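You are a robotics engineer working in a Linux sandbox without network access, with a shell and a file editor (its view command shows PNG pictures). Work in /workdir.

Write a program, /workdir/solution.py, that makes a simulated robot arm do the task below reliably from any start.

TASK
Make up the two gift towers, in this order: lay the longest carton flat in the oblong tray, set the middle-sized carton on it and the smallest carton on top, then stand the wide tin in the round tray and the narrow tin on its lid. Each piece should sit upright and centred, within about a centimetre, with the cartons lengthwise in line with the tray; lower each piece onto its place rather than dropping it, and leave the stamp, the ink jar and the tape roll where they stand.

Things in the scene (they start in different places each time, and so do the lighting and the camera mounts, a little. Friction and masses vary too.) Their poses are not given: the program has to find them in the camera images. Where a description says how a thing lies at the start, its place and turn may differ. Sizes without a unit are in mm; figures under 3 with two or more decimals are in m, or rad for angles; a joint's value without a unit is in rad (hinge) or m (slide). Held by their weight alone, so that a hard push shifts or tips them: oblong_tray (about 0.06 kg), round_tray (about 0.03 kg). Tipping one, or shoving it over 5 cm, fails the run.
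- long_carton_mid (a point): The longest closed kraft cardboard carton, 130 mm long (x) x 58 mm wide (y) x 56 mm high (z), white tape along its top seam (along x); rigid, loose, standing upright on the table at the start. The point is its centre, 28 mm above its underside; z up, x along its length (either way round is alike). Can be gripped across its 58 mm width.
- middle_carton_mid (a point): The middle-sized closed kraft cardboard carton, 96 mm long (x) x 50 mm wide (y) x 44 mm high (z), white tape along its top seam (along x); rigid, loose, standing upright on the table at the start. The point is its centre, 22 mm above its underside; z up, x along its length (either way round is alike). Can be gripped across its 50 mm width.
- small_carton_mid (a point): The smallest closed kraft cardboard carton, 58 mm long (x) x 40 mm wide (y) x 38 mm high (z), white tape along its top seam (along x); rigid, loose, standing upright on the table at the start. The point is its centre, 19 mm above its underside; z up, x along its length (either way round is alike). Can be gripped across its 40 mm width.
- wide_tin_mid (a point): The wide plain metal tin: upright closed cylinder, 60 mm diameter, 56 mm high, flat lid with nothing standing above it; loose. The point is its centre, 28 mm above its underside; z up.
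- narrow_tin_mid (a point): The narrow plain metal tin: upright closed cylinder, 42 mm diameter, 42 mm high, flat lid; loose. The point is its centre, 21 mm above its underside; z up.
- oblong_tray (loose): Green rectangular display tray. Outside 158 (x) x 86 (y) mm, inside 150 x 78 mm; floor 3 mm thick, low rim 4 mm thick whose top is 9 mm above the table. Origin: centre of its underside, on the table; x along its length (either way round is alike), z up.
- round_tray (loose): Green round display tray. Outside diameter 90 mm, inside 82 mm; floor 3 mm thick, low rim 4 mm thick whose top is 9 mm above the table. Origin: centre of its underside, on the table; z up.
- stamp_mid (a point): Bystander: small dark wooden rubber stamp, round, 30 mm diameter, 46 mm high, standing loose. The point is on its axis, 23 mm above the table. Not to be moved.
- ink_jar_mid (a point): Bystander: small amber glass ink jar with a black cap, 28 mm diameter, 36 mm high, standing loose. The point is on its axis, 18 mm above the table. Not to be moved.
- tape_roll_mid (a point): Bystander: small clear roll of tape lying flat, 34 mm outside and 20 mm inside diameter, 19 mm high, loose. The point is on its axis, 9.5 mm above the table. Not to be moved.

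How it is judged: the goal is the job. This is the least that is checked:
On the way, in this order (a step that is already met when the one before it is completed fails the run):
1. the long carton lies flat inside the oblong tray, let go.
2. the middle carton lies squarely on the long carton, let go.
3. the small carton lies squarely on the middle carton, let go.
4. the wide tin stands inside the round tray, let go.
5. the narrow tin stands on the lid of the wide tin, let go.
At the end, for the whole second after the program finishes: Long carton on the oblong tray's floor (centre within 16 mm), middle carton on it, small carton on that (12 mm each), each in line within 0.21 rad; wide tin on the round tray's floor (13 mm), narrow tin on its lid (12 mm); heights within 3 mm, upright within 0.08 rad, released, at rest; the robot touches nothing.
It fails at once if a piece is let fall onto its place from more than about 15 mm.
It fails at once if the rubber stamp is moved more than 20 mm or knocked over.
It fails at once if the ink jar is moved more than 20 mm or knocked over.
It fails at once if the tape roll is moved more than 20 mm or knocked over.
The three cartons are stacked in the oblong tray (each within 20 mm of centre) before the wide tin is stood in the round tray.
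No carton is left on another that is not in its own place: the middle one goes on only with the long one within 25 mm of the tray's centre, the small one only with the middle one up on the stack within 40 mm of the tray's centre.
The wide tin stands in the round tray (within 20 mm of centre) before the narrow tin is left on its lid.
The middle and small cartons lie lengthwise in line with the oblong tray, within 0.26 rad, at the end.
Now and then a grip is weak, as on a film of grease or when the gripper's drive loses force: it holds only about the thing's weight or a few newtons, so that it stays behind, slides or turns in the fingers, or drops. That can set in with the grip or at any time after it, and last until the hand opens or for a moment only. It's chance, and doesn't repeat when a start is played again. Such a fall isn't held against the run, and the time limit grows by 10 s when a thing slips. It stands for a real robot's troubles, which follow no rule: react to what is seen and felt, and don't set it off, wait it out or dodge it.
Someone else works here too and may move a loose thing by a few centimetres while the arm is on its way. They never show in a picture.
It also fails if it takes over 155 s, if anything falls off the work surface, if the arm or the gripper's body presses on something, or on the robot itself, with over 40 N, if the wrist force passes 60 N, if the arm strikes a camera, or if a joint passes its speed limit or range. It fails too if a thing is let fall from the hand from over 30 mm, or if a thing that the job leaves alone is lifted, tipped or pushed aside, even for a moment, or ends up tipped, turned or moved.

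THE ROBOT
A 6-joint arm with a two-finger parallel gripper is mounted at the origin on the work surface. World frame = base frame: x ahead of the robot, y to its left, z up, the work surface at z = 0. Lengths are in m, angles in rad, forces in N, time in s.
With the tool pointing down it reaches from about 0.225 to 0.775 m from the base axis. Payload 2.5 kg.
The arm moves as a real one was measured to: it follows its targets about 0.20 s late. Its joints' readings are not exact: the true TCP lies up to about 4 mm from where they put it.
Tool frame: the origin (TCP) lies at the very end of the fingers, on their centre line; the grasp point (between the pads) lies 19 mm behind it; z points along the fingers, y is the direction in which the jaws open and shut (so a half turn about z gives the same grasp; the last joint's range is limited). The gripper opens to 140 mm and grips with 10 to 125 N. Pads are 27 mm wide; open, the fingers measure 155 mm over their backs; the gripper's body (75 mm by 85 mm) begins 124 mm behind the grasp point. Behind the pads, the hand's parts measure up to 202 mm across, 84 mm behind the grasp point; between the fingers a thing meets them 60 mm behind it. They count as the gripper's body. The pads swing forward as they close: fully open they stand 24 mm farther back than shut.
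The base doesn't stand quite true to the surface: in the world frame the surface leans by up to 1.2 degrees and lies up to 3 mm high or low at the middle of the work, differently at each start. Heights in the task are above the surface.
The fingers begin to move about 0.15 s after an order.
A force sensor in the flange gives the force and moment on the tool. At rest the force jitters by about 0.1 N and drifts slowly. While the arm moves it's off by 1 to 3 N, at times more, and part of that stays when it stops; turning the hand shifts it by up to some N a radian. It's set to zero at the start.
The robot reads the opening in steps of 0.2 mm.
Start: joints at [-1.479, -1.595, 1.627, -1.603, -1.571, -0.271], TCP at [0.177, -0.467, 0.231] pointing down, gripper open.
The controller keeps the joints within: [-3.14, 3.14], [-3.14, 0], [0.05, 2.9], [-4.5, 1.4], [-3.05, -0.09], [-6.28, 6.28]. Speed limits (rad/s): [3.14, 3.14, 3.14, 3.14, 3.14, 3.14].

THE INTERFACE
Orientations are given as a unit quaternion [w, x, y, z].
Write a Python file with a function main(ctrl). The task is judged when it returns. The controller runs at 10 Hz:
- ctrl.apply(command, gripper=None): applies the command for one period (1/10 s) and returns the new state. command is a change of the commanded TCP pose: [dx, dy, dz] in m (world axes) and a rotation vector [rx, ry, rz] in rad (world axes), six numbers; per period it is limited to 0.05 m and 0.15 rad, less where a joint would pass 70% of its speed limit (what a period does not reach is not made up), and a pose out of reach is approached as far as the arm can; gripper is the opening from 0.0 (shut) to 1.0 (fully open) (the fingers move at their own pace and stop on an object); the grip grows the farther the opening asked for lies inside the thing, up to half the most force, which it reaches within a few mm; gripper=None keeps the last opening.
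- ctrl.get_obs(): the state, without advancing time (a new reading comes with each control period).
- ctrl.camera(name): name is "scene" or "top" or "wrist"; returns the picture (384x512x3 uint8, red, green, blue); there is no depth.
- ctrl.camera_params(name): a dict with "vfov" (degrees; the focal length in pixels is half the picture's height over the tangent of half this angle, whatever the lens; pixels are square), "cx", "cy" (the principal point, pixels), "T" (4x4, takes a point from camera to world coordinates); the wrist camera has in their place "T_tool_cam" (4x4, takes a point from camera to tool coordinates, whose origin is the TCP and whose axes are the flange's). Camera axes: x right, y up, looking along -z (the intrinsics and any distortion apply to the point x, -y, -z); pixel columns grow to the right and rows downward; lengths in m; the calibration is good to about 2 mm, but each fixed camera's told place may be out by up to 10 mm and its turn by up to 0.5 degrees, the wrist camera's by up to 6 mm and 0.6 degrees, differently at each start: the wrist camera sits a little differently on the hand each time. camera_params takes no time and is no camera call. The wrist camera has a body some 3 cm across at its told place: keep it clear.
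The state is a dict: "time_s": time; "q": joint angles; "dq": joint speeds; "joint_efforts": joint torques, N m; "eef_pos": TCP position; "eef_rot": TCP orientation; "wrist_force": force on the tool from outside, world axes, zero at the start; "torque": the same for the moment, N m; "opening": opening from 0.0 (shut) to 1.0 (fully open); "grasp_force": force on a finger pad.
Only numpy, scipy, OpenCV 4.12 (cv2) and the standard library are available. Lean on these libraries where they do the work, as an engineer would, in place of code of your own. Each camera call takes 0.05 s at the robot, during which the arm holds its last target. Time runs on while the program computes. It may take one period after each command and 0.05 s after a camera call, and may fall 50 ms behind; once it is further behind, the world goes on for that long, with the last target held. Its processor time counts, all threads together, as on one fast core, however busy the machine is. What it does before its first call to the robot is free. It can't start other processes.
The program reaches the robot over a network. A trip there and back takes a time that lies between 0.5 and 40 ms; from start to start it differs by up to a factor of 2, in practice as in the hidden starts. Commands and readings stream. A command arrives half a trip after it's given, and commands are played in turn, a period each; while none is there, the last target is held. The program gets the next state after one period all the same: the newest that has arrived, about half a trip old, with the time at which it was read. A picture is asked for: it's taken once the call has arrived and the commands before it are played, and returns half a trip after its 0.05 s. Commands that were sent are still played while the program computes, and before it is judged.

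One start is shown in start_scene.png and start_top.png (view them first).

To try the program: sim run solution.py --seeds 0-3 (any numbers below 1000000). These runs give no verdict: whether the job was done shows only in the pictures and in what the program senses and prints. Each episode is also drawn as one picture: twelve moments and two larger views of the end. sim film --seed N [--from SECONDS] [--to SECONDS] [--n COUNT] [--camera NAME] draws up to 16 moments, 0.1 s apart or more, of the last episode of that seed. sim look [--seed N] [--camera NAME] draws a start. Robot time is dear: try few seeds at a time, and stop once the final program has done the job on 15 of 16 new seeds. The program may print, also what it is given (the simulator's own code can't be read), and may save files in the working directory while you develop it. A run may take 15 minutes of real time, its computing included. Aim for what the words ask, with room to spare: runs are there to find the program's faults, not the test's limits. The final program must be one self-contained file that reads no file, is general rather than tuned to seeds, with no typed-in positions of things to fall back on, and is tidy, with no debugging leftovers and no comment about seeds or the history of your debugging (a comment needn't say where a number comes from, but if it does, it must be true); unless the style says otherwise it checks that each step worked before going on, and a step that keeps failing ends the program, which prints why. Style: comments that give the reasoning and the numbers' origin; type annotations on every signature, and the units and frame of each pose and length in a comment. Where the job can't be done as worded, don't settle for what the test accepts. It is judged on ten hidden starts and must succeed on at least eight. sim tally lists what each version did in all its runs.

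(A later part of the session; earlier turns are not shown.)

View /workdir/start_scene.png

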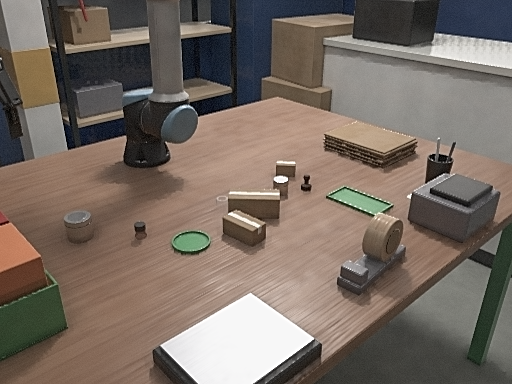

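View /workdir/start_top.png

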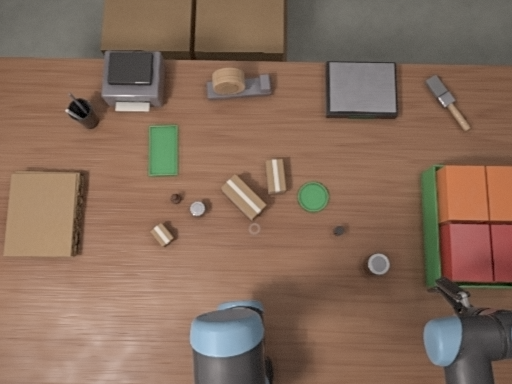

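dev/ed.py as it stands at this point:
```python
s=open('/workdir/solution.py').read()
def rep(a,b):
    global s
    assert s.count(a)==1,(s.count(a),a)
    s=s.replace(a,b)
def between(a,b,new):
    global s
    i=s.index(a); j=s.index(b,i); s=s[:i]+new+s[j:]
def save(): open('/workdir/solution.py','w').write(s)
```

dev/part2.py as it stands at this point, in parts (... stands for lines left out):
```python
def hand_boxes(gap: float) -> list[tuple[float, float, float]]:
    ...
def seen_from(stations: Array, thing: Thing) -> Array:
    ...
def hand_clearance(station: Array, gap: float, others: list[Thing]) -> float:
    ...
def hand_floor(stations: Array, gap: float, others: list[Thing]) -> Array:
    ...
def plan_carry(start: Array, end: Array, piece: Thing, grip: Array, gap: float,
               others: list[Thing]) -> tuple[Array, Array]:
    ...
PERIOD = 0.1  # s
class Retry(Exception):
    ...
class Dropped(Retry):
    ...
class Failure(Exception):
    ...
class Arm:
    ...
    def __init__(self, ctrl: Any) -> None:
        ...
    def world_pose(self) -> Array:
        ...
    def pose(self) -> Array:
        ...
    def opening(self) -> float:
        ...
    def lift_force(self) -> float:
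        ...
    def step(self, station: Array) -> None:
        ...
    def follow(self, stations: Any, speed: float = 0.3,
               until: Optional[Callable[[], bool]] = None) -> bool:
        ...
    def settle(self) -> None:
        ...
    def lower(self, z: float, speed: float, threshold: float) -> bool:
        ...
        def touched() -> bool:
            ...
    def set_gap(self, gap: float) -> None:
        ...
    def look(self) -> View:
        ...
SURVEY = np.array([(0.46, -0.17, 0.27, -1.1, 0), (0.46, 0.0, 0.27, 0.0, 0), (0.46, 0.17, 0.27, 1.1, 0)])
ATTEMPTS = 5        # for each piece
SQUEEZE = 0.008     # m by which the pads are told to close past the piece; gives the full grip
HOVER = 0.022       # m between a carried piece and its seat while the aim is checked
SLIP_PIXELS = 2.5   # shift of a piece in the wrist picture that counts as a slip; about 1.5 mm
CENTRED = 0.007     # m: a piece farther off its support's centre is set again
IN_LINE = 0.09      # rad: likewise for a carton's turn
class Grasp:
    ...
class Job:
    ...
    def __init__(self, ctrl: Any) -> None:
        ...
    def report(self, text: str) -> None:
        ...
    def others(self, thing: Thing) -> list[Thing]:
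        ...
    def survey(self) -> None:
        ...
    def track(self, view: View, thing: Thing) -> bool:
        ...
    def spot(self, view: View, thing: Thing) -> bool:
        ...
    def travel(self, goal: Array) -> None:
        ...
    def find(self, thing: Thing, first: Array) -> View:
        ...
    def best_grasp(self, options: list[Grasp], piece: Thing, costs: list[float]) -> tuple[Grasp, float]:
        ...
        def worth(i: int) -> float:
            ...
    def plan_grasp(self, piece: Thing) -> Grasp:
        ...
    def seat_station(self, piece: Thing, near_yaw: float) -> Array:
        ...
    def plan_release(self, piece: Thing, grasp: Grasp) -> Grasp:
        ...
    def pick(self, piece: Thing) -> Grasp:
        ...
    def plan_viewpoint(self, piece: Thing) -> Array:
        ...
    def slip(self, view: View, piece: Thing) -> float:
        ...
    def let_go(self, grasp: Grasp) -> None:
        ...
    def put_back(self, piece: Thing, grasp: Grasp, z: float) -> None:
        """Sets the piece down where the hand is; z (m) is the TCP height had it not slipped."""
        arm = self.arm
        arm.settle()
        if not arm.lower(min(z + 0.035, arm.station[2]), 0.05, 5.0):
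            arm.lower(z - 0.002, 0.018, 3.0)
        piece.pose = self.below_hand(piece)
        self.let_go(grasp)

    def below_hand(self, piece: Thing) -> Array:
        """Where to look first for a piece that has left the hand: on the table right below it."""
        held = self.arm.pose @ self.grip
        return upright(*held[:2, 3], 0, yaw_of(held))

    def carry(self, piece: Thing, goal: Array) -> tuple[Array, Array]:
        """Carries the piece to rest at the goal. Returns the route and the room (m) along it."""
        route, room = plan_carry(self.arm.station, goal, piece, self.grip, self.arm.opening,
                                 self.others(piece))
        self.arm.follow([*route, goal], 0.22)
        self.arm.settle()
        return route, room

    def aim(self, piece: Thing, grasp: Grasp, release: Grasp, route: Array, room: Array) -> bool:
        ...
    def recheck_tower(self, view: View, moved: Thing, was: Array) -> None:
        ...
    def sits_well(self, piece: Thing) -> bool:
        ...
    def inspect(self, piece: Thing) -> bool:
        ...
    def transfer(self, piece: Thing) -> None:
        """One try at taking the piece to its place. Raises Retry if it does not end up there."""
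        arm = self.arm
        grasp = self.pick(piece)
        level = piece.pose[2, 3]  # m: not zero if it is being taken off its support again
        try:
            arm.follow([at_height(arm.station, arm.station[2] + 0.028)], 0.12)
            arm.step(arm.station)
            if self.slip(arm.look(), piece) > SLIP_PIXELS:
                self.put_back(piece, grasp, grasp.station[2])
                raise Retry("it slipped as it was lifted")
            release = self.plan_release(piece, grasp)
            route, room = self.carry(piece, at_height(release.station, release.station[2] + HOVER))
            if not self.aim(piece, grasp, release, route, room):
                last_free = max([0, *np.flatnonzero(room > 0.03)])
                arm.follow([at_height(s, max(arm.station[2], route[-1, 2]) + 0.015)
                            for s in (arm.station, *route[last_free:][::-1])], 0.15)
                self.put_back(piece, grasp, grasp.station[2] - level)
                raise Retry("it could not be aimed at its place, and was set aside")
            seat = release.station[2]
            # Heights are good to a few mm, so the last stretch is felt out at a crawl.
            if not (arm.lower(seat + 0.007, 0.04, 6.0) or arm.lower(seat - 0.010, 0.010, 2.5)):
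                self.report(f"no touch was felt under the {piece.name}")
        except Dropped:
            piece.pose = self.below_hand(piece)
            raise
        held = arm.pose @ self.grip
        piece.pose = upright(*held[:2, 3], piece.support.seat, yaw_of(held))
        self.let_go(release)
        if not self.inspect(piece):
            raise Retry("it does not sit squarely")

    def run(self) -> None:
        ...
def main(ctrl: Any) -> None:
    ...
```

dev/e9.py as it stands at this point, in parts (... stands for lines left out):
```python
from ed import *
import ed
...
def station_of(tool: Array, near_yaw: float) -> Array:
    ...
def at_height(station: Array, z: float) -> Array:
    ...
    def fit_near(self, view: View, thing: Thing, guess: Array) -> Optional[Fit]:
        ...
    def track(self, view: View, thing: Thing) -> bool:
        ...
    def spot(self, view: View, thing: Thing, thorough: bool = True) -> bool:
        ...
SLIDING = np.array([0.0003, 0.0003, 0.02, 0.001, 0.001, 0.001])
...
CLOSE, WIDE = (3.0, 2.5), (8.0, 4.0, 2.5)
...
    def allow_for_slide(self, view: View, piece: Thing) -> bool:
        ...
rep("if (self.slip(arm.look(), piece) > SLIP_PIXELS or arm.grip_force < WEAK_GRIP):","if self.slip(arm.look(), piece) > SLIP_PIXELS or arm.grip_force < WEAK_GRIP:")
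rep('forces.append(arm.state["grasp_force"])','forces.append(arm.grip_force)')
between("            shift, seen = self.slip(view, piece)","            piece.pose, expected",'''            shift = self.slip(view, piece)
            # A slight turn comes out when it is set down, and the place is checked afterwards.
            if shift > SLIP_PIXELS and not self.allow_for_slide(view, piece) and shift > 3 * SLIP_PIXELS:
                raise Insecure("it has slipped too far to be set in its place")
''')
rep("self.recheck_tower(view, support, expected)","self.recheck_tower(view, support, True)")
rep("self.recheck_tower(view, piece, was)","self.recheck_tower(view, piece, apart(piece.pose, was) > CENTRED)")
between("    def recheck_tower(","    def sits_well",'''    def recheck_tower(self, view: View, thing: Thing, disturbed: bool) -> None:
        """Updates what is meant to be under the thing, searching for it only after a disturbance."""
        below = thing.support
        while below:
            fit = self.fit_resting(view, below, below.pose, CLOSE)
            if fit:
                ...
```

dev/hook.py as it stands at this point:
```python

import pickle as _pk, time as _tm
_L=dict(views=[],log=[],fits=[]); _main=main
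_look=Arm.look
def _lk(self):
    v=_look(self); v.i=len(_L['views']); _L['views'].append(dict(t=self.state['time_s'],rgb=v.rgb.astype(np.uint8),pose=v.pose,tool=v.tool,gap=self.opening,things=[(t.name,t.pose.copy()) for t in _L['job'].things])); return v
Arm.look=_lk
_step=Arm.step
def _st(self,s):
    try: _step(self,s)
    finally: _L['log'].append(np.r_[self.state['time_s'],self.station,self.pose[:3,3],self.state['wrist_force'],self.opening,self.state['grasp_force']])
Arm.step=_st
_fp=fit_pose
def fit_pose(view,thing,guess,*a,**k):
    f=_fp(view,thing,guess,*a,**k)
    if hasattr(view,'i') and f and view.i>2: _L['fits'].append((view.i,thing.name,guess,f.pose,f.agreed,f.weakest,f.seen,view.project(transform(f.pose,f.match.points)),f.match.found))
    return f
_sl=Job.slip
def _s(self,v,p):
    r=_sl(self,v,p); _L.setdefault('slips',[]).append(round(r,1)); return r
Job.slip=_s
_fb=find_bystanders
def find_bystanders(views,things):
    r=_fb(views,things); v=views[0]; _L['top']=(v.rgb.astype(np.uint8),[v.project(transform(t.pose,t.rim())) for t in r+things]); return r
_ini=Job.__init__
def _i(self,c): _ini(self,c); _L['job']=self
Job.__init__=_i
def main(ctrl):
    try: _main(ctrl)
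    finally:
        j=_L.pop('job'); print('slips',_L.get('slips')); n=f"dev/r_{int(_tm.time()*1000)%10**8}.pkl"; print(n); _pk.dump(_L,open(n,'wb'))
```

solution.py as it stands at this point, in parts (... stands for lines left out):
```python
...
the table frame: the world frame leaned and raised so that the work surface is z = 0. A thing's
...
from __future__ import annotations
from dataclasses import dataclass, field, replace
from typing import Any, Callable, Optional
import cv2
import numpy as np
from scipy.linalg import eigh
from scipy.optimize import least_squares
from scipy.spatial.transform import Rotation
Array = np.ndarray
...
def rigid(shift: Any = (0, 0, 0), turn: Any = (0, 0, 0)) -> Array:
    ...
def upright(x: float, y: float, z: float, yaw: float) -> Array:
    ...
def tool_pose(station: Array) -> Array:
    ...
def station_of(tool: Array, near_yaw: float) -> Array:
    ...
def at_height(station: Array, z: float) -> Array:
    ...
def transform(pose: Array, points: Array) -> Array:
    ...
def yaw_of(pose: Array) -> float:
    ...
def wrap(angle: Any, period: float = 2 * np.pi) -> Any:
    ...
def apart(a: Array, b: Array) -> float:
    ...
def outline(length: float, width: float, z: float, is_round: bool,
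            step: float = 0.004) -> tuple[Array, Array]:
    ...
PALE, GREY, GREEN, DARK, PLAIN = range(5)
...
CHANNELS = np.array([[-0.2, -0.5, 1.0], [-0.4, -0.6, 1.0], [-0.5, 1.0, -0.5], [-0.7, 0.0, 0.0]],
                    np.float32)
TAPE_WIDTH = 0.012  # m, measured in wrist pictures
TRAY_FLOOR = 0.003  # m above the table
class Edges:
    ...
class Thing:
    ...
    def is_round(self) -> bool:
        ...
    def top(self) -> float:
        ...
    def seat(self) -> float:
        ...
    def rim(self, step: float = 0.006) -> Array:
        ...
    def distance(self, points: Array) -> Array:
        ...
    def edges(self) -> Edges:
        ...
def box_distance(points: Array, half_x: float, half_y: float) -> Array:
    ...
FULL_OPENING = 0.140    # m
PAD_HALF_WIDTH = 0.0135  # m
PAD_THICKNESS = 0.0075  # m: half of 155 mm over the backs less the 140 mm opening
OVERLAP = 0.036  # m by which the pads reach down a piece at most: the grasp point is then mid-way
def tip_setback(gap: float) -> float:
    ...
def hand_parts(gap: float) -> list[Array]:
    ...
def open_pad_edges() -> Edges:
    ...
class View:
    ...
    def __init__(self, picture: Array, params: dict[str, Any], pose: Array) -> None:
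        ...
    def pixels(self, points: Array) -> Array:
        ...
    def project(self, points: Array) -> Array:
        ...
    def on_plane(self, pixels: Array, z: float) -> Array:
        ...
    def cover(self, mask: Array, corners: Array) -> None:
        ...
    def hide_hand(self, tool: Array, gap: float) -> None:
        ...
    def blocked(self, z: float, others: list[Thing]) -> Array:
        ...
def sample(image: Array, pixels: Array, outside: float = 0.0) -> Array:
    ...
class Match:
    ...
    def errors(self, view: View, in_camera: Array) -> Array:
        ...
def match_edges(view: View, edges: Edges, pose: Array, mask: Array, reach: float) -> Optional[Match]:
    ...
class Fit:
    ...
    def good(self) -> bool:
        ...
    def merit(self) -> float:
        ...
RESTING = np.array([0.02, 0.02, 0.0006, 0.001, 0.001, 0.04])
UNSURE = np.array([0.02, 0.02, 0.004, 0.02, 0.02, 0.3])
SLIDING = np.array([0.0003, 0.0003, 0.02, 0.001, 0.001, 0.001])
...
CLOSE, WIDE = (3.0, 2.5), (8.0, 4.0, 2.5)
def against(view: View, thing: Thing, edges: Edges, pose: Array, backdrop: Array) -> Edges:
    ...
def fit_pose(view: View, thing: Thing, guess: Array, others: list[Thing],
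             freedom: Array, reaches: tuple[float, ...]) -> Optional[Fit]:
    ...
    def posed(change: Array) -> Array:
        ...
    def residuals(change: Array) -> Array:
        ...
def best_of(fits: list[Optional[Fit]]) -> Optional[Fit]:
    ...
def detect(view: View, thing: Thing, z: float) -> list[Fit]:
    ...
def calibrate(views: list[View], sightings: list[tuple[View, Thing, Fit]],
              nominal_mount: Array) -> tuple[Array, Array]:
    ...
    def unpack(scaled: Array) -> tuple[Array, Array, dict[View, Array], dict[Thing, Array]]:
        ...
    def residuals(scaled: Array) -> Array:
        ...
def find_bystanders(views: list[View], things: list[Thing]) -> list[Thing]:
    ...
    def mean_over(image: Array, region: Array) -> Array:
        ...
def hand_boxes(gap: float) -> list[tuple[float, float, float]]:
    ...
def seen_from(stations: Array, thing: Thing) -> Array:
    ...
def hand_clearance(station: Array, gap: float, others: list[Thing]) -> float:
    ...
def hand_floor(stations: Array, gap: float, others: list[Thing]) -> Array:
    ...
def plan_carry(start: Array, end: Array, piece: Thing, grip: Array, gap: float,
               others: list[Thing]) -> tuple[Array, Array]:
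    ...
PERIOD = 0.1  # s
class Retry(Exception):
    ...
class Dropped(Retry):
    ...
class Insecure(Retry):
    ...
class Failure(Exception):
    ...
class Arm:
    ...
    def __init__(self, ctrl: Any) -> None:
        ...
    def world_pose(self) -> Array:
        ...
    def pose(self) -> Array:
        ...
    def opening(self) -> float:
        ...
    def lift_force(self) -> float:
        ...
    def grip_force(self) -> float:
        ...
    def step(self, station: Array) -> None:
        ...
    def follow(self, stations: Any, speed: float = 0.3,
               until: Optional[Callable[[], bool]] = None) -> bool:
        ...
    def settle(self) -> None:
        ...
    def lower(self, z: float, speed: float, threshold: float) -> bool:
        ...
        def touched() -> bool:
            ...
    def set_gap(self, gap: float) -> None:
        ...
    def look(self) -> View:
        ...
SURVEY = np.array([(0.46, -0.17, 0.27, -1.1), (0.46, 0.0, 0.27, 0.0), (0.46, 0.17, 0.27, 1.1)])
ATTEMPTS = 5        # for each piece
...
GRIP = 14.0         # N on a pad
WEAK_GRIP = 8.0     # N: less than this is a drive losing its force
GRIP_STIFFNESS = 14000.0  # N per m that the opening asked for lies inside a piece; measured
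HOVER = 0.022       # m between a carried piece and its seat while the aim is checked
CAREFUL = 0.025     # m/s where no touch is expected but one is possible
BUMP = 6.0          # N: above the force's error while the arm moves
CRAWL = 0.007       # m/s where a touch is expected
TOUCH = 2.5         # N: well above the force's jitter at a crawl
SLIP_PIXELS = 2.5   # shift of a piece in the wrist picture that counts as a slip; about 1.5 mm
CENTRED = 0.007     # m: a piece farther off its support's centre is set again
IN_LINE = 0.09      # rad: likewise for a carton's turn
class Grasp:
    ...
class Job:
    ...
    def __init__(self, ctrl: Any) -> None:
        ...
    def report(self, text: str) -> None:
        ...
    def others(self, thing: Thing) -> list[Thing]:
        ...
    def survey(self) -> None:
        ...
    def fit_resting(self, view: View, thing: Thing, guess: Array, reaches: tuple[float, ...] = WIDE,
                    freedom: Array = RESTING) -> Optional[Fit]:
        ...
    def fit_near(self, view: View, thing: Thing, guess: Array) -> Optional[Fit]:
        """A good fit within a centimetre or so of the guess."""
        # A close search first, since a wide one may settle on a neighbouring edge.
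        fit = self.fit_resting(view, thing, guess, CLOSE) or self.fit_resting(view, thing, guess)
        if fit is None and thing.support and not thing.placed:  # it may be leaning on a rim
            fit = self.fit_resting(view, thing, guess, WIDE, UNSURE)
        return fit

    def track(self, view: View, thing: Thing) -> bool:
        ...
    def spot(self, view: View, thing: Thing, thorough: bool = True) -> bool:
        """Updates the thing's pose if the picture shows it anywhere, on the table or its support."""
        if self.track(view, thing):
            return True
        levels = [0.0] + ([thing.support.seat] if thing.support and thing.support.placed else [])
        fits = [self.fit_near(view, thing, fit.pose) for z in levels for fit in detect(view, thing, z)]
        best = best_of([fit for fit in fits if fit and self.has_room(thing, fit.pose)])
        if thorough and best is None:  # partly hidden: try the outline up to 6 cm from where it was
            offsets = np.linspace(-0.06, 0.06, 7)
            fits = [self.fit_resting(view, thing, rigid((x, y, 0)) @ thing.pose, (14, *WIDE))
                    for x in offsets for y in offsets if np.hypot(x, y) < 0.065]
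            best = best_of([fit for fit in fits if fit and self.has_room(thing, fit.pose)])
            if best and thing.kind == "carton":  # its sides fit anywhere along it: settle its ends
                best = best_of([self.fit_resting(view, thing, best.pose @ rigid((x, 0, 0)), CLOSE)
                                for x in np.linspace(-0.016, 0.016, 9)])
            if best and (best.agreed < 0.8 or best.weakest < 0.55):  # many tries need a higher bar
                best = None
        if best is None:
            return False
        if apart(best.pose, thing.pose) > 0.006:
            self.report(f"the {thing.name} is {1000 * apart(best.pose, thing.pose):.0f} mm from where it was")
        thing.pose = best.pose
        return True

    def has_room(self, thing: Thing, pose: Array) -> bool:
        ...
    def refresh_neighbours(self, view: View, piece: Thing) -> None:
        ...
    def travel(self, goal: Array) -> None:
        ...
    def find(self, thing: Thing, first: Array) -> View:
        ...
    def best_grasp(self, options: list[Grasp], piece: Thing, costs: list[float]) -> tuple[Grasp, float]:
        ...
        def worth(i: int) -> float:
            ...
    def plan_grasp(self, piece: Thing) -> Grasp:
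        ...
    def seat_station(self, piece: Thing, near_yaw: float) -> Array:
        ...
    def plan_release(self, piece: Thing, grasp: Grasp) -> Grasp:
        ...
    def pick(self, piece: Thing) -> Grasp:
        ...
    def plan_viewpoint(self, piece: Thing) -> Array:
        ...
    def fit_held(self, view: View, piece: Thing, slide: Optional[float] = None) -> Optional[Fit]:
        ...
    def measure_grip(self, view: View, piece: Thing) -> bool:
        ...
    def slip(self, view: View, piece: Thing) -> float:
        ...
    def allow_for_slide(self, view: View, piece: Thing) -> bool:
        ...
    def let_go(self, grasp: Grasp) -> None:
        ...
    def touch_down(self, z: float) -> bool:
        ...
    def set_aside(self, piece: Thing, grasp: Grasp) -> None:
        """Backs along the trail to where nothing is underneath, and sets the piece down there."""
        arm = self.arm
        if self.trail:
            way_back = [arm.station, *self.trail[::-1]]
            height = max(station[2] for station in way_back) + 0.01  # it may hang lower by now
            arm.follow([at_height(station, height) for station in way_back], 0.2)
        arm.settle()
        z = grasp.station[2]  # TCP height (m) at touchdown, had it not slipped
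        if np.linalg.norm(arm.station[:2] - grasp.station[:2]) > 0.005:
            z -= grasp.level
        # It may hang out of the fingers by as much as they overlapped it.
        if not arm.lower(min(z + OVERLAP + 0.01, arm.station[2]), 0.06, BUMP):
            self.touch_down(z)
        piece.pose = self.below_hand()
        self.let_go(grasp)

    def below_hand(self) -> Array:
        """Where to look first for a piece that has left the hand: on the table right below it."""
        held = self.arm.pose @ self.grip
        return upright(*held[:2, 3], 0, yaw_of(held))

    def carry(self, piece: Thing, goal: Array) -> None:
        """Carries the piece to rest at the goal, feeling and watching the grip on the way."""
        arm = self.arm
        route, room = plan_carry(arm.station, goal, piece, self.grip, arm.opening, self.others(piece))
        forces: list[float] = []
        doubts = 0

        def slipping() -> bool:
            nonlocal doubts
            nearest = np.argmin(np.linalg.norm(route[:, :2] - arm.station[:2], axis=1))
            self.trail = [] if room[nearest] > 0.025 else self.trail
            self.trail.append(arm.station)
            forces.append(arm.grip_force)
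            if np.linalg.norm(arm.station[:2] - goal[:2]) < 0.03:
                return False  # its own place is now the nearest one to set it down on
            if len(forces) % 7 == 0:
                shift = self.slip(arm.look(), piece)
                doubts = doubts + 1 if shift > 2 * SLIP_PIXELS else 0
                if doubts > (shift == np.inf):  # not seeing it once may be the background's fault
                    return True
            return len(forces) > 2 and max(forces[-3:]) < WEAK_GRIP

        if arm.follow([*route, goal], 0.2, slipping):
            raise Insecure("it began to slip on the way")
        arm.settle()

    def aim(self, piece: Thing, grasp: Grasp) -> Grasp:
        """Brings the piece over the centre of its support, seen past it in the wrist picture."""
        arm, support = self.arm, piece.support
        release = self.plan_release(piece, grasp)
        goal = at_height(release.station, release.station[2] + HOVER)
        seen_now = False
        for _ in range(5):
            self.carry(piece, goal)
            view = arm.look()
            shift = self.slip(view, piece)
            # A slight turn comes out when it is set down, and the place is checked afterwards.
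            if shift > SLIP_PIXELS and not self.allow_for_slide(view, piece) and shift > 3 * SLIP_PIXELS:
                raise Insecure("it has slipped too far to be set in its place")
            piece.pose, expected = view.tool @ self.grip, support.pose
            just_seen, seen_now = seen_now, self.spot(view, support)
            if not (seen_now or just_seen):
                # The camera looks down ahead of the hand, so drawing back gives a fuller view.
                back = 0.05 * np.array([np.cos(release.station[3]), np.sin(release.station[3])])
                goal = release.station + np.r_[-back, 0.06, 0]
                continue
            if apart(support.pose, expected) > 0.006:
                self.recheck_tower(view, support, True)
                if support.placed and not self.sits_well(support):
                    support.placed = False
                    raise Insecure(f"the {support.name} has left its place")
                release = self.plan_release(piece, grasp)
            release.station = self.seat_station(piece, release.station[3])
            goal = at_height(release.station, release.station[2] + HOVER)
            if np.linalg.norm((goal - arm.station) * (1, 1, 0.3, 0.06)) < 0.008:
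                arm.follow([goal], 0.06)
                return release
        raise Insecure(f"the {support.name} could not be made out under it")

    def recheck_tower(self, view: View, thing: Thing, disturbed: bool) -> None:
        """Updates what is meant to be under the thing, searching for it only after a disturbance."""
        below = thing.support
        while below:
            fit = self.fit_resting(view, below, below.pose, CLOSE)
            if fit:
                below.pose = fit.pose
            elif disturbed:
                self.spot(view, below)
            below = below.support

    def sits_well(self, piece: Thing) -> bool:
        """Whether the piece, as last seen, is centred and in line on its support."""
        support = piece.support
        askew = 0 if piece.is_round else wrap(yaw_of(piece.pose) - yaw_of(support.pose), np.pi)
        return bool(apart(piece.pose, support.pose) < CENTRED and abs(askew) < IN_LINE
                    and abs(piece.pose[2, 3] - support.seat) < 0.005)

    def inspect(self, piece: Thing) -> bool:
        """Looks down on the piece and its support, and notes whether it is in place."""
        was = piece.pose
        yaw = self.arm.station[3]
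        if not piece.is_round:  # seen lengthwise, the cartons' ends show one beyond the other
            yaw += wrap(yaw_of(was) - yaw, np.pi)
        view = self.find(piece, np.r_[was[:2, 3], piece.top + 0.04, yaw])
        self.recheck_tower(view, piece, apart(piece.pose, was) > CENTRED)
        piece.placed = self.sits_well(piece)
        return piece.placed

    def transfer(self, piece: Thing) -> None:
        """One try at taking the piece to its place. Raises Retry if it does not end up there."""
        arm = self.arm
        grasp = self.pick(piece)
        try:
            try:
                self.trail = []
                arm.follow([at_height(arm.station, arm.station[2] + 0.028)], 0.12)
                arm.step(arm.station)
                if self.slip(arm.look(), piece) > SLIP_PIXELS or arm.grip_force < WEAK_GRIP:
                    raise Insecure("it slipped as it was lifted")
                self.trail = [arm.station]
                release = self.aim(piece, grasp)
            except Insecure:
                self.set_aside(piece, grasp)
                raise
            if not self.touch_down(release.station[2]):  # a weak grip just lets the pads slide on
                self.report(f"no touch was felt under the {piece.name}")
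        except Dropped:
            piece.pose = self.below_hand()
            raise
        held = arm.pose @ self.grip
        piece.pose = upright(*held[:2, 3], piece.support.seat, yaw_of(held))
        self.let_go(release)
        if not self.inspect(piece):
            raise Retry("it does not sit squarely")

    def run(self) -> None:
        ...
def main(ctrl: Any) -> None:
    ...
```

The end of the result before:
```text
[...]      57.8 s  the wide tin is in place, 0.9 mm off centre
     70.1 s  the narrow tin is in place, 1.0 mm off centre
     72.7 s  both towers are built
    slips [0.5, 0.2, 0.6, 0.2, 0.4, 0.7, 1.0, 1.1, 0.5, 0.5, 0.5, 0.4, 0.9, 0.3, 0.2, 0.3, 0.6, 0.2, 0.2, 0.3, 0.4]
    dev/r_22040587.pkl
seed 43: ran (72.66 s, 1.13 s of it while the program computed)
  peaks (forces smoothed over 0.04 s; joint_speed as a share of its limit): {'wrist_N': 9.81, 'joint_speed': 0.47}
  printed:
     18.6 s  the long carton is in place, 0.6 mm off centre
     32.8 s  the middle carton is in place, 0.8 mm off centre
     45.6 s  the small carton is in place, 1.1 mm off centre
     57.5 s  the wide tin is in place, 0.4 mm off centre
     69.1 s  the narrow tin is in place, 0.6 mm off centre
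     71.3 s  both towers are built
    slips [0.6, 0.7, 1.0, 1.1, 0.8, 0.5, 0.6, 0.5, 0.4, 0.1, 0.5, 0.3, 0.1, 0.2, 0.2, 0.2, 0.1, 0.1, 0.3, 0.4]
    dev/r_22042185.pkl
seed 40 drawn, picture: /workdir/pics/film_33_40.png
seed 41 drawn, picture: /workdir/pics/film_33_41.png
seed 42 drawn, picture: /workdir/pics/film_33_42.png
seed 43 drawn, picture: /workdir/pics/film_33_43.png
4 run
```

```bash
cd /workdir; cat > dev/e10.py <<'E'
from ed import *
between("    def below_hand(","    def carry(",'''    def below_hand(self, piece: Thing) -> Array:
        """Where to look first for a piece that has left the hand: right below it."""
        held = self.arm.pose @ self.grip
        support = piece.support
        over_support = support.distance(transform(np.linalg.inv(support.pose), held[:3, 3])) < 0
        return upright(*held[:2, 3], support.seat if over_support else 0.0, yaw_of(held))

''')
import ed
ed.s=ed.s.replace("self.below_hand()","self.below_hand(piece)")
rep('''        held = arm.pose @ self.grip
        piece.pose = upright(*held[:2, 3], piece.support.seat, yaw_of(held))
''','''        piece.pose = self.below_hand(piece)
''')
rep('''            fit = self.fit_resting(view, thing, guess, WIDE, UNSURE)
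        return fit
''','''            fit = self.fit_resting(view, thing, guess, WIDE, UNSURE)
        return fit if fit and self.has_room(thing, fit.pose) else None
''')
rep('''        fits = [self.fit_near(view, thing, fit.pose) for z in levels for fit in detect(view, thing, z)]
        best = best_of([fit for fit in fits if fit and self.has_room(thing, fit.pose)])
''','''        best = best_of([self.fit_near(view, thing, fit.pose)
                        for z in levels for fit in detect(view, thing, z)])
''')
between("    def recheck_tower(","    def sits_well",'''    def recheck_tower(self, view: View, thing: Thing, was: Array) -> None:
        """Updates what is meant to be under the thing, which has just been seen and was at was."""
        turn = 0.0 if thing.is_round else wrap(yaw_of(thing.pose) - yaw_of(was), np.pi)
        motion = upright(*thing.pose[:2, 3], 0, turn) @ rigid((*-was[:2, 3], 0))
        below = thing.support
        while below:
            fit = self.fit_resting(view, below, below.pose, CLOSE)
            if fit is None and apart(thing.pose, was) > CENTRED:  # the tower may have moved as one
                fit = self.fit_near(view, below, motion @ below.pose)
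                if fit is None:
                    self.spot(view, below)
            if fit:
                below.pose = fit.pose
            below = below.support

''')
rep("self.recheck_tower(view, support, True)","self.recheck_tower(view, support, expected)")
rep("self.recheck_tower(view, piece, apart(piece.pose, was) > CENTRED)","self.recheck_tower(view, piece, was)")
rep("if apart(support.pose, expected) > 0.006:","if apart(support.pose, expected) > CENTRED:")
save()
E
cd dev; python3 e10.py; cd ..
run(){ (cat solution.py dev/hook.py dev/fault.py; echo "F=$2") | sed "s/j=_L.pop('job');/j=_L.pop('job'); _L.pop('piece',0);/" > dev/f$1.py; sim run dev/f$1.py --seeds $1; }
run 30 "dict(belief={'small carton':(.02,-.02),'narrow tin':(.03,.01)},miss={'wide tin':(.016,0)})"; sed -n '1,/^class Job/p' solution.py; awk 'length>105{print FILENAME": "FNR" "length}' solution.py
```

```text
seed 30: ran (90.44 s, 2.73 s of it while the program computed)
  peaks (forces smoothed over 0.04 s; joint_speed as a share of its limit): {'wrist_N': 16.72, 'joint_speed': 0.28}
  printed:
     20.3 s  the long carton is in place, 0.9 mm off centre
     32.4 s  the middle carton is in place, 0.5 mm off centre
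       INJECT belief small carton
     42.0 s  the middle carton is 29 mm from where it was
     47.5 s  the small carton is in place, 0.5 mm off centre
       INJECT miss wide tin
     61.6 s  trouble with the wide tin: it does not sit squarely
     71.7 s  the wide tin is in place, 5.6 mm off centre
       INJECT belief narrow tin
     81.5 s  the wide tin is 32 mm from where it was
     86.5 s  the narrow tin is in place, 1.2 mm off centre
     89.1 s  both towers are built
    slips [0.3, 0.3, 0.3, 0.3, 0.2, 0.9, 0.9, 0.8, 0.1, 0.2, 0.3, 0.4, 0.4, 0.6, 0.4, 0.2, 0.2, 0.3, 0.2, 0.2, 0.3, 0.3, 0.3, 0.4, 0.2, 0.2, 0.2, 5.9, 0.3, 0.3]
    dev/r_22133021.pkl
seed 30 drawn, picture: /workdir/pics/film_34_30.png
1 run
"""Stack three cartons in the oblong tray and two tins in the round tray.

Outlines of the things are fitted to the pictures. A short survey calibrates the cameras and the
lean of the table. Each piece is then looked at again just before it is gripped, watched in the
hand, lowered until the wrist feels its support, and checked from above once it is let go.

Lengths are in m, angles in rad, forces in N, picture coordinates in pixels (column, row). A pose
is a 4x4 matrix from the body's frame to the frame named. Unless a comment names another, that is
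the table frame: the world frame leaned and raised so that the work surface is z = 0. A thing's
own frame has its origin in the middle of its underside, x along its length and z up.
"""
from __future__ import annotations

from dataclasses import dataclass, field, replace
from typing import Any, Callable, Optional

import cv2
import numpy as np
from scipy.linalg import eigh
from scipy.optimize import least_squares
from scipy.spatial.transform import Rotation

Array = np.ndarray
cv2.setNumThreads(1)  # all threads' processor time counts against the clock


# ---------------------------------------------------------------------------- geometry

def rigid(shift: Any = (0, 0, 0), turn: Any = (0, 0, 0)) -> Array:
    """Pose from a translation (m) and a rotation vector (rad)."""
    pose = np.eye(4)
    pose[:3, :3] = cv2.Rodrigues(np.asarray(turn, float))[0]
    pose[:3, 3] = shift
    return pose


def upright(x: float, y: float, z: float, yaw: float) -> Array:
    """Pose of a thing standing at x, y, z (m), turned by yaw (rad) about the vertical."""
    return rigid((x, y, z), (0, 0, yaw))


def tool_pose(station: Array) -> Array:
    """Pose of the tool pointing straight down at a station.

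    A station is (x, y, z, yaw): the TCP (m, table frame) and the heading (rad) of the tool's x axis.
    """
    return upright(*station) @ np.diag([1.0, -1.0, -1.0, 1.0])


def station_of(tool: Array, near_yaw: float) -> Array:
    """Station of a tool pose, with its yaw (rad) within half a turn of near_yaw."""
    return np.r_[tool[:3, 3], near_yaw + wrap(yaw_of(tool) - near_yaw)]


def at_height(station: Array, z: float) -> Array:
    """The station with its TCP at height z (m)."""
    return np.r_[station[:2], z, station[3]]


def transform(pose: Array, points: Array) -> Array:
    """Points (..., 3) in m, taken from the pose's own frame into its parent frame."""
    return points @ pose[:3, :3].T + pose[:3, 3]


def yaw_of(pose: Array) -> float:
    """Heading (rad) of the pose's x axis."""
    return float(np.arctan2(pose[1, 0], pose[0, 0]))


def wrap(angle: Any, period: float = 2 * np.pi) -> Any:
    """The angle (rad) brought within half a period of zero."""
    return (angle + period / 2) % period - period / 2


def apart(a: Array, b: Array) -> float:
    """Horizontal distance (m) between two poses."""
    return float(np.hypot(*(a[:2, 3] - b[:2, 3])))


def outline(length: float, width: float, z: float, is_round: bool,
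            step: float = 0.004) -> tuple[Array, Array]:
    """Points (m) about a step apart on a centred, level circle or rectangle, and their normals."""
    if is_round:
        angle = np.linspace(0, 2 * np.pi, int(np.pi * length / step), endpoint=False)
        normals = np.c_[np.cos(angle), np.sin(angle), 0 * angle]
        return normals * length / 2 + (0, 0, z), normals
    points, normals = [], []
    for axis, across, along in ((0, length, width), (1, width, length)):
        count = max(4, int(along / step))
        run = np.linspace(-1, 1, count) * (along / 2 - 0.003)  # corners are blurred: stay off them
        for sign in (-1, 1):
            normal = sign * np.eye(3)[axis]
            points.append(normal * across / 2 + np.outer(run, np.eye(3)[1 - axis]) + (0, 0, z))
            normals.append(np.tile(normal, (count, 1)))
    return np.vstack(points), np.vstack(normals)


# ---------------------------------------------------------------------------- the things

# Kinds of edge. The first four name a picture channel that is high inside the edge; PLAIN is any
# change of colour.
PALE, GREY, GREEN, DARK, PLAIN = range(5)
# Weights of red, green and blue. PALE is near zero on wood, kraft, shadow and tray alike and high
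# on tape and lids. GREY ignores brightness, since a lid may mirror a lamp or the black hand.
CHANNELS = np.array([[-0.2, -0.5, 1.0], [-0.4, -0.6, 1.0], [-0.5, 1.0, -0.5], [-0.7, 0.0, 0.0]],
                    np.float32)
TAPE_WIDTH = 0.012  # m, measured in wrist pictures
TRAY_FLOOR = 0.003  # m above the table


@dataclass
class Edges:
    """Sample points on a body's visible edges, in the body's frame."""
    points: Array   # (n, 3), m
    normals: Array  # (n, 3), unit, outward
    directions: Array  # (n, 3), unit, along the edge
    kinds: Array    # (n,), kinds of edge
    skirts: Array   # (n,), m: how far its colour runs on down the wall; for a wall's foot, -height


@dataclass(eq=False)
class Thing:
    """A loose thing on the table."""
    name: str
    kind: str       # "carton", "tin", "tray" or "bystander"
    length: float   # m, along its x
    width: float    # m, along its y
    height: float   # m
    support: Optional[Thing] = None  # what it is to be set on
    pose: Array = field(default_factory=lambda: np.eye(4))  # table frame, as last seen
    placed: bool = False

    @property
    def is_round(self) -> bool:
        return self.length == self.width

    @property
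    def top(self) -> float:
        """Height (m) of its top above the table."""
        return float(self.pose[2, 3] + self.height)

    @property
    def seat(self) -> float:
        """Height (m) above the table at which a piece set on it rests."""
        return TRAY_FLOOR if self.kind == "tray" else self.top

    def rim(self, step: float = 0.006) -> Array:
        """Points (m, own frame) around its top edge."""
        points, _ = outline(self.length, self.width, self.height, self.is_round, step)
        corners = [(x * self.length / 2, y * self.width / 2, self.height)
                   for x in (-1, 1) for y in (-1, 1)]
        return points if self.is_round else np.vstack([points, corners])

    def distance(self, points: Array) -> Array:
        """Horizontal distance (m) from its footprint of points (..., 2 or 3) in its own frame."""
        if self.is_round:
            return np.hypot(points[..., 0], points[..., 1]) - self.length / 2
        return box_distance(points, self.length / 2, self.width / 2)

    def edges(self) -> Edges:
        """The edges by which it is found in a picture."""
        top = outline(self.length, self.width, self.height, self.is_round, 0.003)
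        if self.kind == "carton":
            # The tape is wrapped over the ends, and stands about half a millimetre proud of them.
            tape = outline(self.length + 0.001, TAPE_WIDTH, self.height, False, 0.003)
            bare = np.abs(top[0][:, 1]) > TAPE_WIDTH / 2 + 0.002
            parts = [(*tape, PALE, 0.028 * np.abs(tape[1][:, 0])),
                     (top[0][bare], top[1][bare], PLAIN, 0.0),
                     (top[0][bare] * (1, 1, 0), top[1][bare], PLAIN, -self.height)]
        elif self.kind == "tray":
            parts = [(*top, GREEN, self.height)]
        else:
            # The lid's edge is rounded off, so it shows about half a millimetre inside the wall.
            parts = [(top[0] - 0.0005 * top[1], top[1], GREY, 0.0)]
        normals = np.vstack([p[1] for p in parts])
        return Edges(np.vstack([p[0] for p in parts]), normals, np.cross(normals, (0, 0, 1)),
                     np.concatenate([np.full(len(p[0]), p[2]) for p in parts]),
                     np.concatenate([np.zeros(len(p[0])) + p[3] for p in parts]))


def box_distance(points: Array, half_x: float, half_y: float) -> Array:
    """Horizontal distance (m) of points from a centred rectangle; negative inside it."""
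    dx, dy = np.abs(points[..., 0]) - half_x, np.abs(points[..., 1]) - half_y
    return np.hypot(np.maximum(dx, 0), np.maximum(dy, 0)) + np.minimum(np.maximum(dx, dy), 0)


# ---------------------------------------------------------------------------- the hand's shape

FULL_OPENING = 0.140    # m
PAD_HALF_WIDTH = 0.0135  # m
PAD_THICKNESS = 0.0075  # m: half of 155 mm over the backs less the 140 mm opening
OVERLAP = 0.036  # m by which the pads reach down a piece at most: the grasp point is then mid-way


def tip_setback(gap: float) -> float:
    """How far (m) the fingertips stand behind the TCP when the pads are gap (m) apart.

    They swing on an arc, from none when shut to 24 mm when fully open; a 0.1 m link fits that.
    """
    return 0.1 * (1 - np.sqrt(1 - (gap / 0.2 - 0.049) ** 2))


def hand_parts(gap: float) -> list[Array]:
    """Corners (m, tool frame) of convex solids that cover the hand in the wrist picture."""
    tip, inner = -tip_setback(gap), gap / 2
    pad = [(y, z) for y in (inner, inner + PAD_THICKNESS) for z in (tip, tip - 0.066)]
    links = [(inner + 0.002, tip - 0.064), (inner + 0.032, tip - 0.074),
             (0.068, -0.160), (0.010, -0.160)]
    parts = [np.array([(x, side * y, z) for x in (-half, half) for y, z in shape])
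             for side in (-1, 1) for shape, half in ((pad, PAD_HALF_WIDTH), (links, 0.016))]
    body = [(x, y, z) for x in (-0.016, 0.016) for y in (-0.043, 0.043) for z in (-0.150, -0.170)]
    return parts + [np.array(body)]


def open_pad_edges() -> Edges:
    """Edges (tool frame) of the fully open pads that the wrist camera sees against the table."""
    tip, inner = -tip_setback(FULL_OPENING), FULL_OPENING / 2
    points, normals, directions = [], [], []
    for side in (-1, 1):
        for share in np.linspace(0.15, 0.85, 10):
            points += [(PAD_HALF_WIDTH * (2 * share - 1), side * inner, tip),
                       (PAD_HALF_WIDTH, side * (inner + PAD_THICKNESS), tip - 0.04 * share),
                       (PAD_HALF_WIDTH, side * (inner + PAD_THICKNESS * share), tip)]
            normals += [(0, -side, 0), (1, 0, 0), (1, 0, 0)]
            directions += [(1, 0, 0), (0, 0, 1), (0, 1, 0)]
    return Edges(np.array(points), np.array(normals, float), np.array(directions, float),
                 np.full(len(points), DARK), np.zeros(len(points)))


# ---------------------------------------------------------------------------- pictures

class View:
    """One picture and the camera that took it."""

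    def __init__(self, picture: Array, params: dict[str, Any], pose: Array) -> None:
        self.rgb = cv2.GaussianBlur(picture.astype(np.float32), (0, 0), 0.7)
        self.channels = cv2.transform(self.rgb, CHANNELS)
        self.focal = picture.shape[0] / 2 / np.tan(np.radians(params["vfov"]) / 2)  # pixels
        self.centre = np.array([params["cx"], params["cy"]]) - 0.5  # counted from pixel centres
        self.pose = pose                    # camera, table frame
        self.tool: Optional[Array] = None   # tool, table frame (wrist pictures only)
        self.hidden = np.zeros(picture.shape[:2], np.uint8)  # where the robot is in the way

    def pixels(self, points: Array) -> Array:
        """Pixels of points (m) given in the camera frame."""
        depth = np.maximum(-points[..., 2:], 0.01)
        return self.centre + self.focal * points[..., :2] * (1, -1) / depth

    def project(self, points: Array) -> Array:
        """Pixels of points (m) given in the table frame."""
        return self.pixels((points - self.pose[:3, 3]) @ self.pose[:3, :3])

    def on_plane(self, pixels: Array, z: float) -> Array:
        """Points (m, table frame) at height z that are seen at the pixels."""
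        flat = (pixels - self.centre) * (1, -1) / self.focal
        rays = np.c_[flat, -np.ones(len(flat))] @ self.pose[:3, :3].T
        return self.pose[:3, 3] + rays * ((z - self.pose[2, 3]) / rays[:, 2:])

    def cover(self, mask: Array, corners: Array) -> None:
        """Marks a convex solid (corners in m, table frame) in the mask, with a 3 pixel margin."""
        hull = cv2.convexHull(np.round(self.project(corners)).astype(np.int32))
        cv2.fillConvexPoly(mask, hull, 1)
        cv2.polylines(mask, [hull], True, 1, 6)

    def hide_hand(self, tool: Array, gap: float) -> None:
        """Notes the tool's pose (table frame) and masks the hand, its pads gap (m) apart."""
        self.tool = tool
        self.hidden[:] = 0
        for part in hand_parts(gap):
            self.cover(self.hidden, transform(tool, part))

    def blocked(self, z: float, others: list[Thing]) -> Array:
        """Mask of the pixels in which the robot or one of the others hides the level z (m)."""
        mask = self.hidden.copy()
        for other in others:
            if other.top > z + 0.005:
                rim = other.rim(0.012)
                foot = rim - (0, 0, min(other.height, other.top - z))
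                self.cover(mask, transform(other.pose, np.vstack([rim, foot])))
        return mask


def sample(image: Array, pixels: Array, outside: float = 0.0) -> Array:
    """The image interpolated at pixels (rows, columns, 2)."""
    return cv2.remap(image, pixels.astype(np.float32), None, cv2.INTER_LINEAR,
                     borderMode=cv2.BORDER_CONSTANT, borderValue=(outside,) * 4)


@dataclass
class Match:
    """Model edge points paired with the edges found for them in a picture."""
    points: Array   # (n, 3), m, body frame
    pixels: Array   # (n, 2), where the edge was found
    normals: Array  # (n, 2), unit, across the edge in the picture
    kinds: Array    # (n,)
    found: Array    # (n,), whether there was an edge at all

    def errors(self, view: View, in_camera: Array) -> Array:
        """Distances (pixels) across the found edges, with the body at this camera-frame pose."""
        offset = view.pixels(transform(in_camera, self.points)) - self.pixels
        return np.sum(offset * self.normals, axis=1) * self.found


def match_edges(view: View, edges: Edges, pose: Array, mask: Array, reach: float) -> Optional[Match]:
< truncated lines 324-532 >
...only ever kept clear of,
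    so the two dark ones are not told apart and both get the stamp's larger size.
    """
    cell = 0.002  # m
    grid = np.stack(np.meshgrid(np.arange(0.22, 0.76, cell), np.arange(-0.48, 0.48, cell),
                                [0.017], indexing="ij"), axis=-1)[:, :, 0]
    total, weight = np.zeros(grid.shape, np.float32), np.full(grid.shape[:2], 1e-6, np.float32)
    for view in views:
        pixels = view.project(grid)
        near_hand = cv2.dilate(view.hidden, np.ones((31, 31)))  # any bit of it would look like a stamp
        clear = sample(view.blocked(0.0, things) | near_hand, pixels, 1) == 0
        total += sample(view.rgb, pixels) * clear[..., None]
        weight += clear
    colour = total / weight[..., None]
    free = (weight > 0.5) & (np.hypot(grid[..., 0], grid[..., 1]) < 0.75)
    colour[~free] = np.median(colour[free][::7], axis=0)
    radius = np.hypot(*np.mgrid[-14:15, -14:15]) * cell
    bearing = np.arctan2(*np.mgrid[-14:15, -14:15])

    def mean_over(image: Array, region: Array) -> Array:
        return cv2.filter2D(image, -1, (region / region.sum()).astype(np.float32))

    # Stamp and jar are darker and greyer than the wood, and the roll is a pale ring. Each stands
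    # out nearly all the way round, which a shadow or a streak of glare does not.
    warmth = np.log(colour[..., 0] + 10) - 1.5 * colour[..., 2] / (colour[..., 0] + 10)
    pale = colour @ CHANNELS[PALE]
    sectors = [np.abs(wrap(bearing - k * np.pi / 3)) < np.pi / 6 for k in range(6)]
    around = [mean_over(warmth, s & (radius > 0.019) & (radius < 0.028)) for s in sectors]
    dark = np.sort(around, axis=0)[1] - mean_over(warmth, radius < 0.011)
    for thing in things:  # a dark patch that hugs a piece is far more likely its shadow
        if thing.kind != "tray":
            dark *= np.clip(thing.distance(transform(np.linalg.inv(thing.pose), grid)) / 0.04, 0, 1)
    band = [mean_over(pale, s & (radius > 0.010) & (radius < 0.017)) for s in sectors]
    ring = np.min(band, axis=0) - np.maximum(mean_over(pale, radius < 0.007),
                                             mean_over(pale, (radius > 0.021) & (radius < 0.028)))
    found = []
    for name, score, size, height in (("stamp or jar", dark, 0.030, 0.046),
                                      ("stamp or jar", dark, 0.030, 0.046),
                                      ("tape roll", ring, 0.034, 0.019)):
        best = np.unravel_index(np.argmax(np.where(free, score, -np.inf)), free.shape)
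        found.append(Thing(name, "bystander", size, size, height, pose=upright(*grid[best][:2], 0, 0)))
        free &= np.linalg.norm(grid - grid[best], axis=-1) > 0.032
    return found


# ---------------------------------------------------------------------------- clearance and routes

def hand_boxes(gap: float) -> list[tuple[float, float, float]]:
    """The hand pointing down, pads gap (m) apart, as boxes open at the top.

    Each is (half size along tool x, half size along tool y, height above the TCP), in m: the
    pads, the finger links, the knuckles, and the body with the camera.
    """
    back = tip_setback(gap)
    return [(PAD_HALF_WIDTH, gap / 2 + PAD_THICKNESS, back), (0.020, gap / 2 + 0.032, back + 0.058),
            (0.020, max(0.070, gap / 2 + 0.032), 0.095), (0.095, 0.075, 0.143)]


def seen_from(stations: Array, thing: Thing) -> Array:
    """The thing's rim (m) as (..., point, 2) in level frames at the stations' places and yaws."""
    offset = transform(thing.pose, thing.rim(0.012))[:, :2] - stations[..., None, :2]
    cos, sin = np.cos(stations[..., 3:4]), np.sin(stations[..., 3:4])
    return np.stack([cos * offset[..., 0] + sin * offset[..., 1],
                     cos * offset[..., 1] - sin * offset[..., 0]], axis=-1)


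def hand_clearance(station: Array, gap: float, others: list[Thing]) -> float:
    """Least sideways distance (m) from the hand to any part of the others that is as high."""
    return min([1.0] + [float(box_distance(seen_from(station, other), half_x, half_y).min())
                        for other in others for half_x, half_y, above in hand_boxes(gap)
                        if other.top > station[2] + above - 0.005])


def hand_floor(stations: Array, gap: float, others: list[Thing]) -> Array:
    """Lowest TCP height (m) at each station that keeps the hand well over the others."""
    floor = np.zeros(len(stations))
    for other in others:
        rim = seen_from(stations, other)
        for half_x, half_y, above in hand_boxes(gap):
            near = box_distance(rim, half_x, half_y).min(axis=-1) < 0.035
            floor = np.maximum(floor, near * (other.top + 0.020 - above))
    return floor


def plan_carry(start: Array, end: Array, piece: Thing, grip: Array, gap: float,
               others: list[Thing]) -> tuple[Array, Array]:
    """Stations along which to carry the piece, and its sideways room (m) at each.

    grip is the piece's pose in the tool frame. A piece may drop at any time, so the route goes
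    round what a fall would upset, where it can, and is no higher than it has to be.
    """
    t = np.linspace(0, 1, 25)[:, None]
    chord = end[:2] - start[:2]
    aside = np.r_[-chord[1], chord[0], 0, 0] * min(1.0, 0.3 / (np.linalg.norm(chord) + 1e-9))
    bulges = np.linspace(-0.9, 0.9, 7)
    routes = np.array([start + t * (end - start) + 3 * t * (1 - t) * (a * (1 - t) + b * t) * aside
                       for a in bulges for b in bulges])  # cubic curves, bent at either end
    routes[..., 3] = end[3] + (start[3] - end[3]) * (1 - t[:, 0]) ** 2  # turn early, while low
    carried = tool_pose(end) @ grip
    piece_routes = routes + (0, 0, 0, yaw_of(carried) - end[3])
    piece_routes[..., :2] += grip[0, 3] * np.dstack([np.cos(routes[..., 3]), np.sin(routes[..., 3])])
    room = np.array([piece.distance(seen_from(piece_routes, o)).min(axis=-1) for o in others])
    harm = np.array([15 if o.kind == "bystander" or o.placed else 3 if o.kind == "tray" else 6
                     for o in others])
    cost = 1 + np.tensordot(harm, np.clip(1 - room / 0.035, 0, 1), 1)
    # Beyond the area that the things span lie the bench's fixtures, and the ends of the reach.
    spots = np.array([start[:2], end[:2]] + [o.pose[:2, 3] for o in others])
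    radius = np.hypot(routes[..., 0], routes[..., 1])
    cost += 50 * ((radius < 0.28) | (radius > 0.74) | (routes[..., 0] > spots[:, 0].max() + 0.01)
                  | (routes[..., 1] < spots[:, 1].min() - 0.03)
                  | (routes[..., 1] > spots[:, 1].max() + 0.03))
    strides = np.linalg.norm(np.diff(routes[..., :2], axis=1), axis=2)
    best = np.argmin(np.sum(cost[:, 1:] * strides, axis=1))
    route, room = routes[best], room[:, best]
    # Heights allow for a loose neighbour that has been shifted a few cm since it was last seen.
    # Over bare table the piece rides one pad overlap up: sliding out, it is then all but down.
    tops = np.array([o.top for o in others])[:, None]
    berth = np.array([0.022 if o.kind == "bystander" else 0.035 for o in others])[:, None]
    underside = np.maximum(OVERLAP, np.max((room < berth) * (tops + 0.020), axis=0))
    needed = np.maximum(underside + end[2] - carried[2, 3], hand_floor(route, gap, others))
    needed[[0, -1]] = np.maximum(needed[[0, -1]], (start[2], end[2]))
    run = np.r_[0, np.cumsum(strides[best])]
    route[:, 2] = np.max(needed - 2 * np.abs(run[:, None] - run), axis=1)  # slopes of 2 in 1 at most
    return route, room.min(axis=0)


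# ---------------------------------------------------------------------------- the arm

PERIOD = 0.1  # s


class Retry(Exception):
    """A step did not work out, and the piece has to be tried afresh."""


class Dropped(Retry):
    """The piece has left the fingers."""


class Insecure(Retry):
    """The piece is still in the fingers, but has to be set down short of its place."""


class Failure(Exception):
    """The job cannot go on."""


class Arm:
    """Motion, grip and wrist pictures, all in the table frame."""

    def __init__(self, ctrl: Any) -> None:
        self.ctrl = ctrl
        self.wrist = ctrl.camera_params("wrist")
        self.mount = np.array(self.wrist["T_tool_cam"])  # camera, tool frame
        self.table = np.eye(4)                           # table frame, in the world frame
        self.state = ctrl.get_obs()
        self.target = self.world_pose()                  # commanded tool pose, world frame
        self.station = station_of(self.target, 0.0)      # the same, as a station
        self.gap = FULL_OPENING                          # commanded opening, m
        self.holding = False

    def world_pose(self) -> Array:
        """The tool's pose as read, world frame."""
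        turn = Rotation.from_quat(np.roll(self.state["eef_rot"], -1)).as_rotvec()
        return rigid(self.state["eef_pos"], turn)

    @property
    def pose(self) -> Array:
        """The tool's pose as read, table frame."""
        return np.linalg.inv(self.table) @ self.world_pose()

    @property
    def opening(self) -> float:
        """The distance (m) between the pads, as read."""
        return float(self.state["opening"]) * FULL_OPENING

    @property
    def lift_force(self) -> float:
        """Upward force (N) on the tool."""
        return float(self.state["wrist_force"][2])

    @property
    def grip_force(self) -> float:
        """Force (N) on a pad."""
        return float(self.state["grasp_force"])

    def step(self, station: Array) -> None:
        """Commands the station for one period. Raises Dropped if the pads close on nothing."""
        target = self.table @ tool_pose(station)
        turn = Rotation.from_matrix(target[:3, :3] @ self.target[:3, :3].T).as_rotvec()
        self.state = self.ctrl.apply(np.r_[target[:3, 3] - self.target[:3, 3], turn],
                                     self.gap / FULL_OPENING)
        self.target, self.station = target, np.array(station, float)
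        if self.holding and self.grip_force < 0.5 and self.opening < self.gap + 0.0003:
            self.holding = False
            raise Dropped("it fell from the fingers")

    def follow(self, stations: Any, speed: float = 0.3,
               until: Optional[Callable[[], bool]] = None) -> bool:
        """Moves through the stations at speed (m/s). Returns whether until() stopped it."""
        path = np.vstack([self.station, stations])
        legs = np.diff(path, axis=0)
        # 1.1 rad/s of turn leaves the last joint room to make up for the base's swing as well.
        durations = np.maximum(np.linalg.norm(legs[:, :3], axis=1) / speed,
                               np.abs(legs[:, 3]) / 1.1) + 1e-6
        times = np.r_[0, np.cumsum(durations)]
        ramp = np.ones(3 if speed > 0.1 else 1)  # fast moves start and stop over three periods
        progress = np.cumsum(np.convolve(np.ones(int(np.ceil(times[-1] / PERIOD))), ramp))
        for t in progress / progress[-1] * times[-1]:
            self.step(np.array([np.interp(t, times, column) for column in path.T]))
            if until and until():
                return True
        return False

    def settle(self) -> None:
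        """Waits for the lagging arm to stop, and makes up any motion the controller cut short."""
        for _ in range(2):
            for count in range(12):
                self.step(self.station)
                if count >= 2 and np.abs(self.state["dq"]).max() < 0.015:
                    break
            reached = station_of(self.pose, self.station[3])
            if np.all(np.abs(reached - self.station) < (0.003, 0.003, 0.003, 0.02)):
                return
            wanted, self.station, self.target = self.station, reached, self.world_pose()
            self.follow([wanted], 0.15)

    def lower(self, z: float, speed: float, threshold: float) -> bool:
        """Descends to TCP height z (m) at speed (m/s) unless threshold (N) is felt first.

        Returns whether it was. The sensor's offset shifts with every move, so the force is
        compared with its value a few periods earlier.
        """
        forces = [self.lift_force]

        def touched() -> bool:
            forces.append(self.lift_force)
            return forces[-1] - min(forces[-6:]) > threshold

        goal = at_height(self.station, z)
        if self.follow([goal], speed, touched) or self.follow([goal], speed, touched):
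            # The target runs ahead of the arm: take that lead back rather than press on.
            self.step(at_height(self.station, max(self.pose[2, 3], self.station[2]) + 0.0005))
            return True
        return False

    def set_gap(self, gap: float) -> None:
        """Moves the pads to gap (m) apart, or until they stop on something."""
        self.gap, self.holding = float(np.clip(gap, 0, FULL_OPENING)), False
        for count in range(12):
            before = self.opening
            self.step(self.station)
            if count >= 3 and abs(self.opening - before) < 0.0005:
                return

    def look(self) -> View:
        """Takes a wrist picture."""
        picture = self.ctrl.camera("wrist")
        self.state = self.ctrl.get_obs()
        view = View(picture, self.wrist, self.pose @ self.mount)
        view.hide_hand(self.pose, self.opening)
        return view


# ---------------------------------------------------------------------------- the job

# Viewpoints (stations) that between them cover the arm's reach ahead, at three different yaws.
SURVEY = np.array([(0.46, -0.17, 0.27, -1.1), (0.46, 0.0, 0.27, 0.0), (0.46, 0.17, 0.27, 1.1)])
ATTEMPTS = 5        # for each piece
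# The arm is stiff and lags, so a piece pressed on its support has to give by sliding in the pads.
# It does so at a measured 2.3 times the grip; the pieces weigh under 3 N.
GRIP = 14.0         # N on a pad
WEAK_GRIP = 8.0     # N: less than this is a drive losing its force
GRIP_STIFFNESS = 14000.0  # N per m that the opening asked for lies inside a piece; measured
HOVER = 0.022       # m between a carried piece and its seat while the aim is checked
CAREFUL = 0.025     # m/s where no touch is expected but one is possible
BUMP = 6.0          # N: above the force's error while the arm moves
CRAWL = 0.007       # m/s where a touch is expected
TOUCH = 2.5         # N: well above the force's jitter at a crawl
SLIP_PIXELS = 2.5   # shift of a piece in the wrist picture that counts as a slip; about 1.5 mm
CENTRED = 0.007     # m: a piece farther off its support's centre is set again
IN_LINE = 0.09      # rad: likewise for a carton's turn


@dataclass
class Grasp:
    """A way to take a piece."""
    station: Array  # the tool, when the pads close
    width: float    # m of the piece between the pads
    gap: float      # m of opening with which the fingers come down and leave
    level: float    # m above the table at which the piece stands


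class Job:
solution.py: 473 107
solution.py: 906 110
solution.py: 1003 109
solution.py: 1092 107
```

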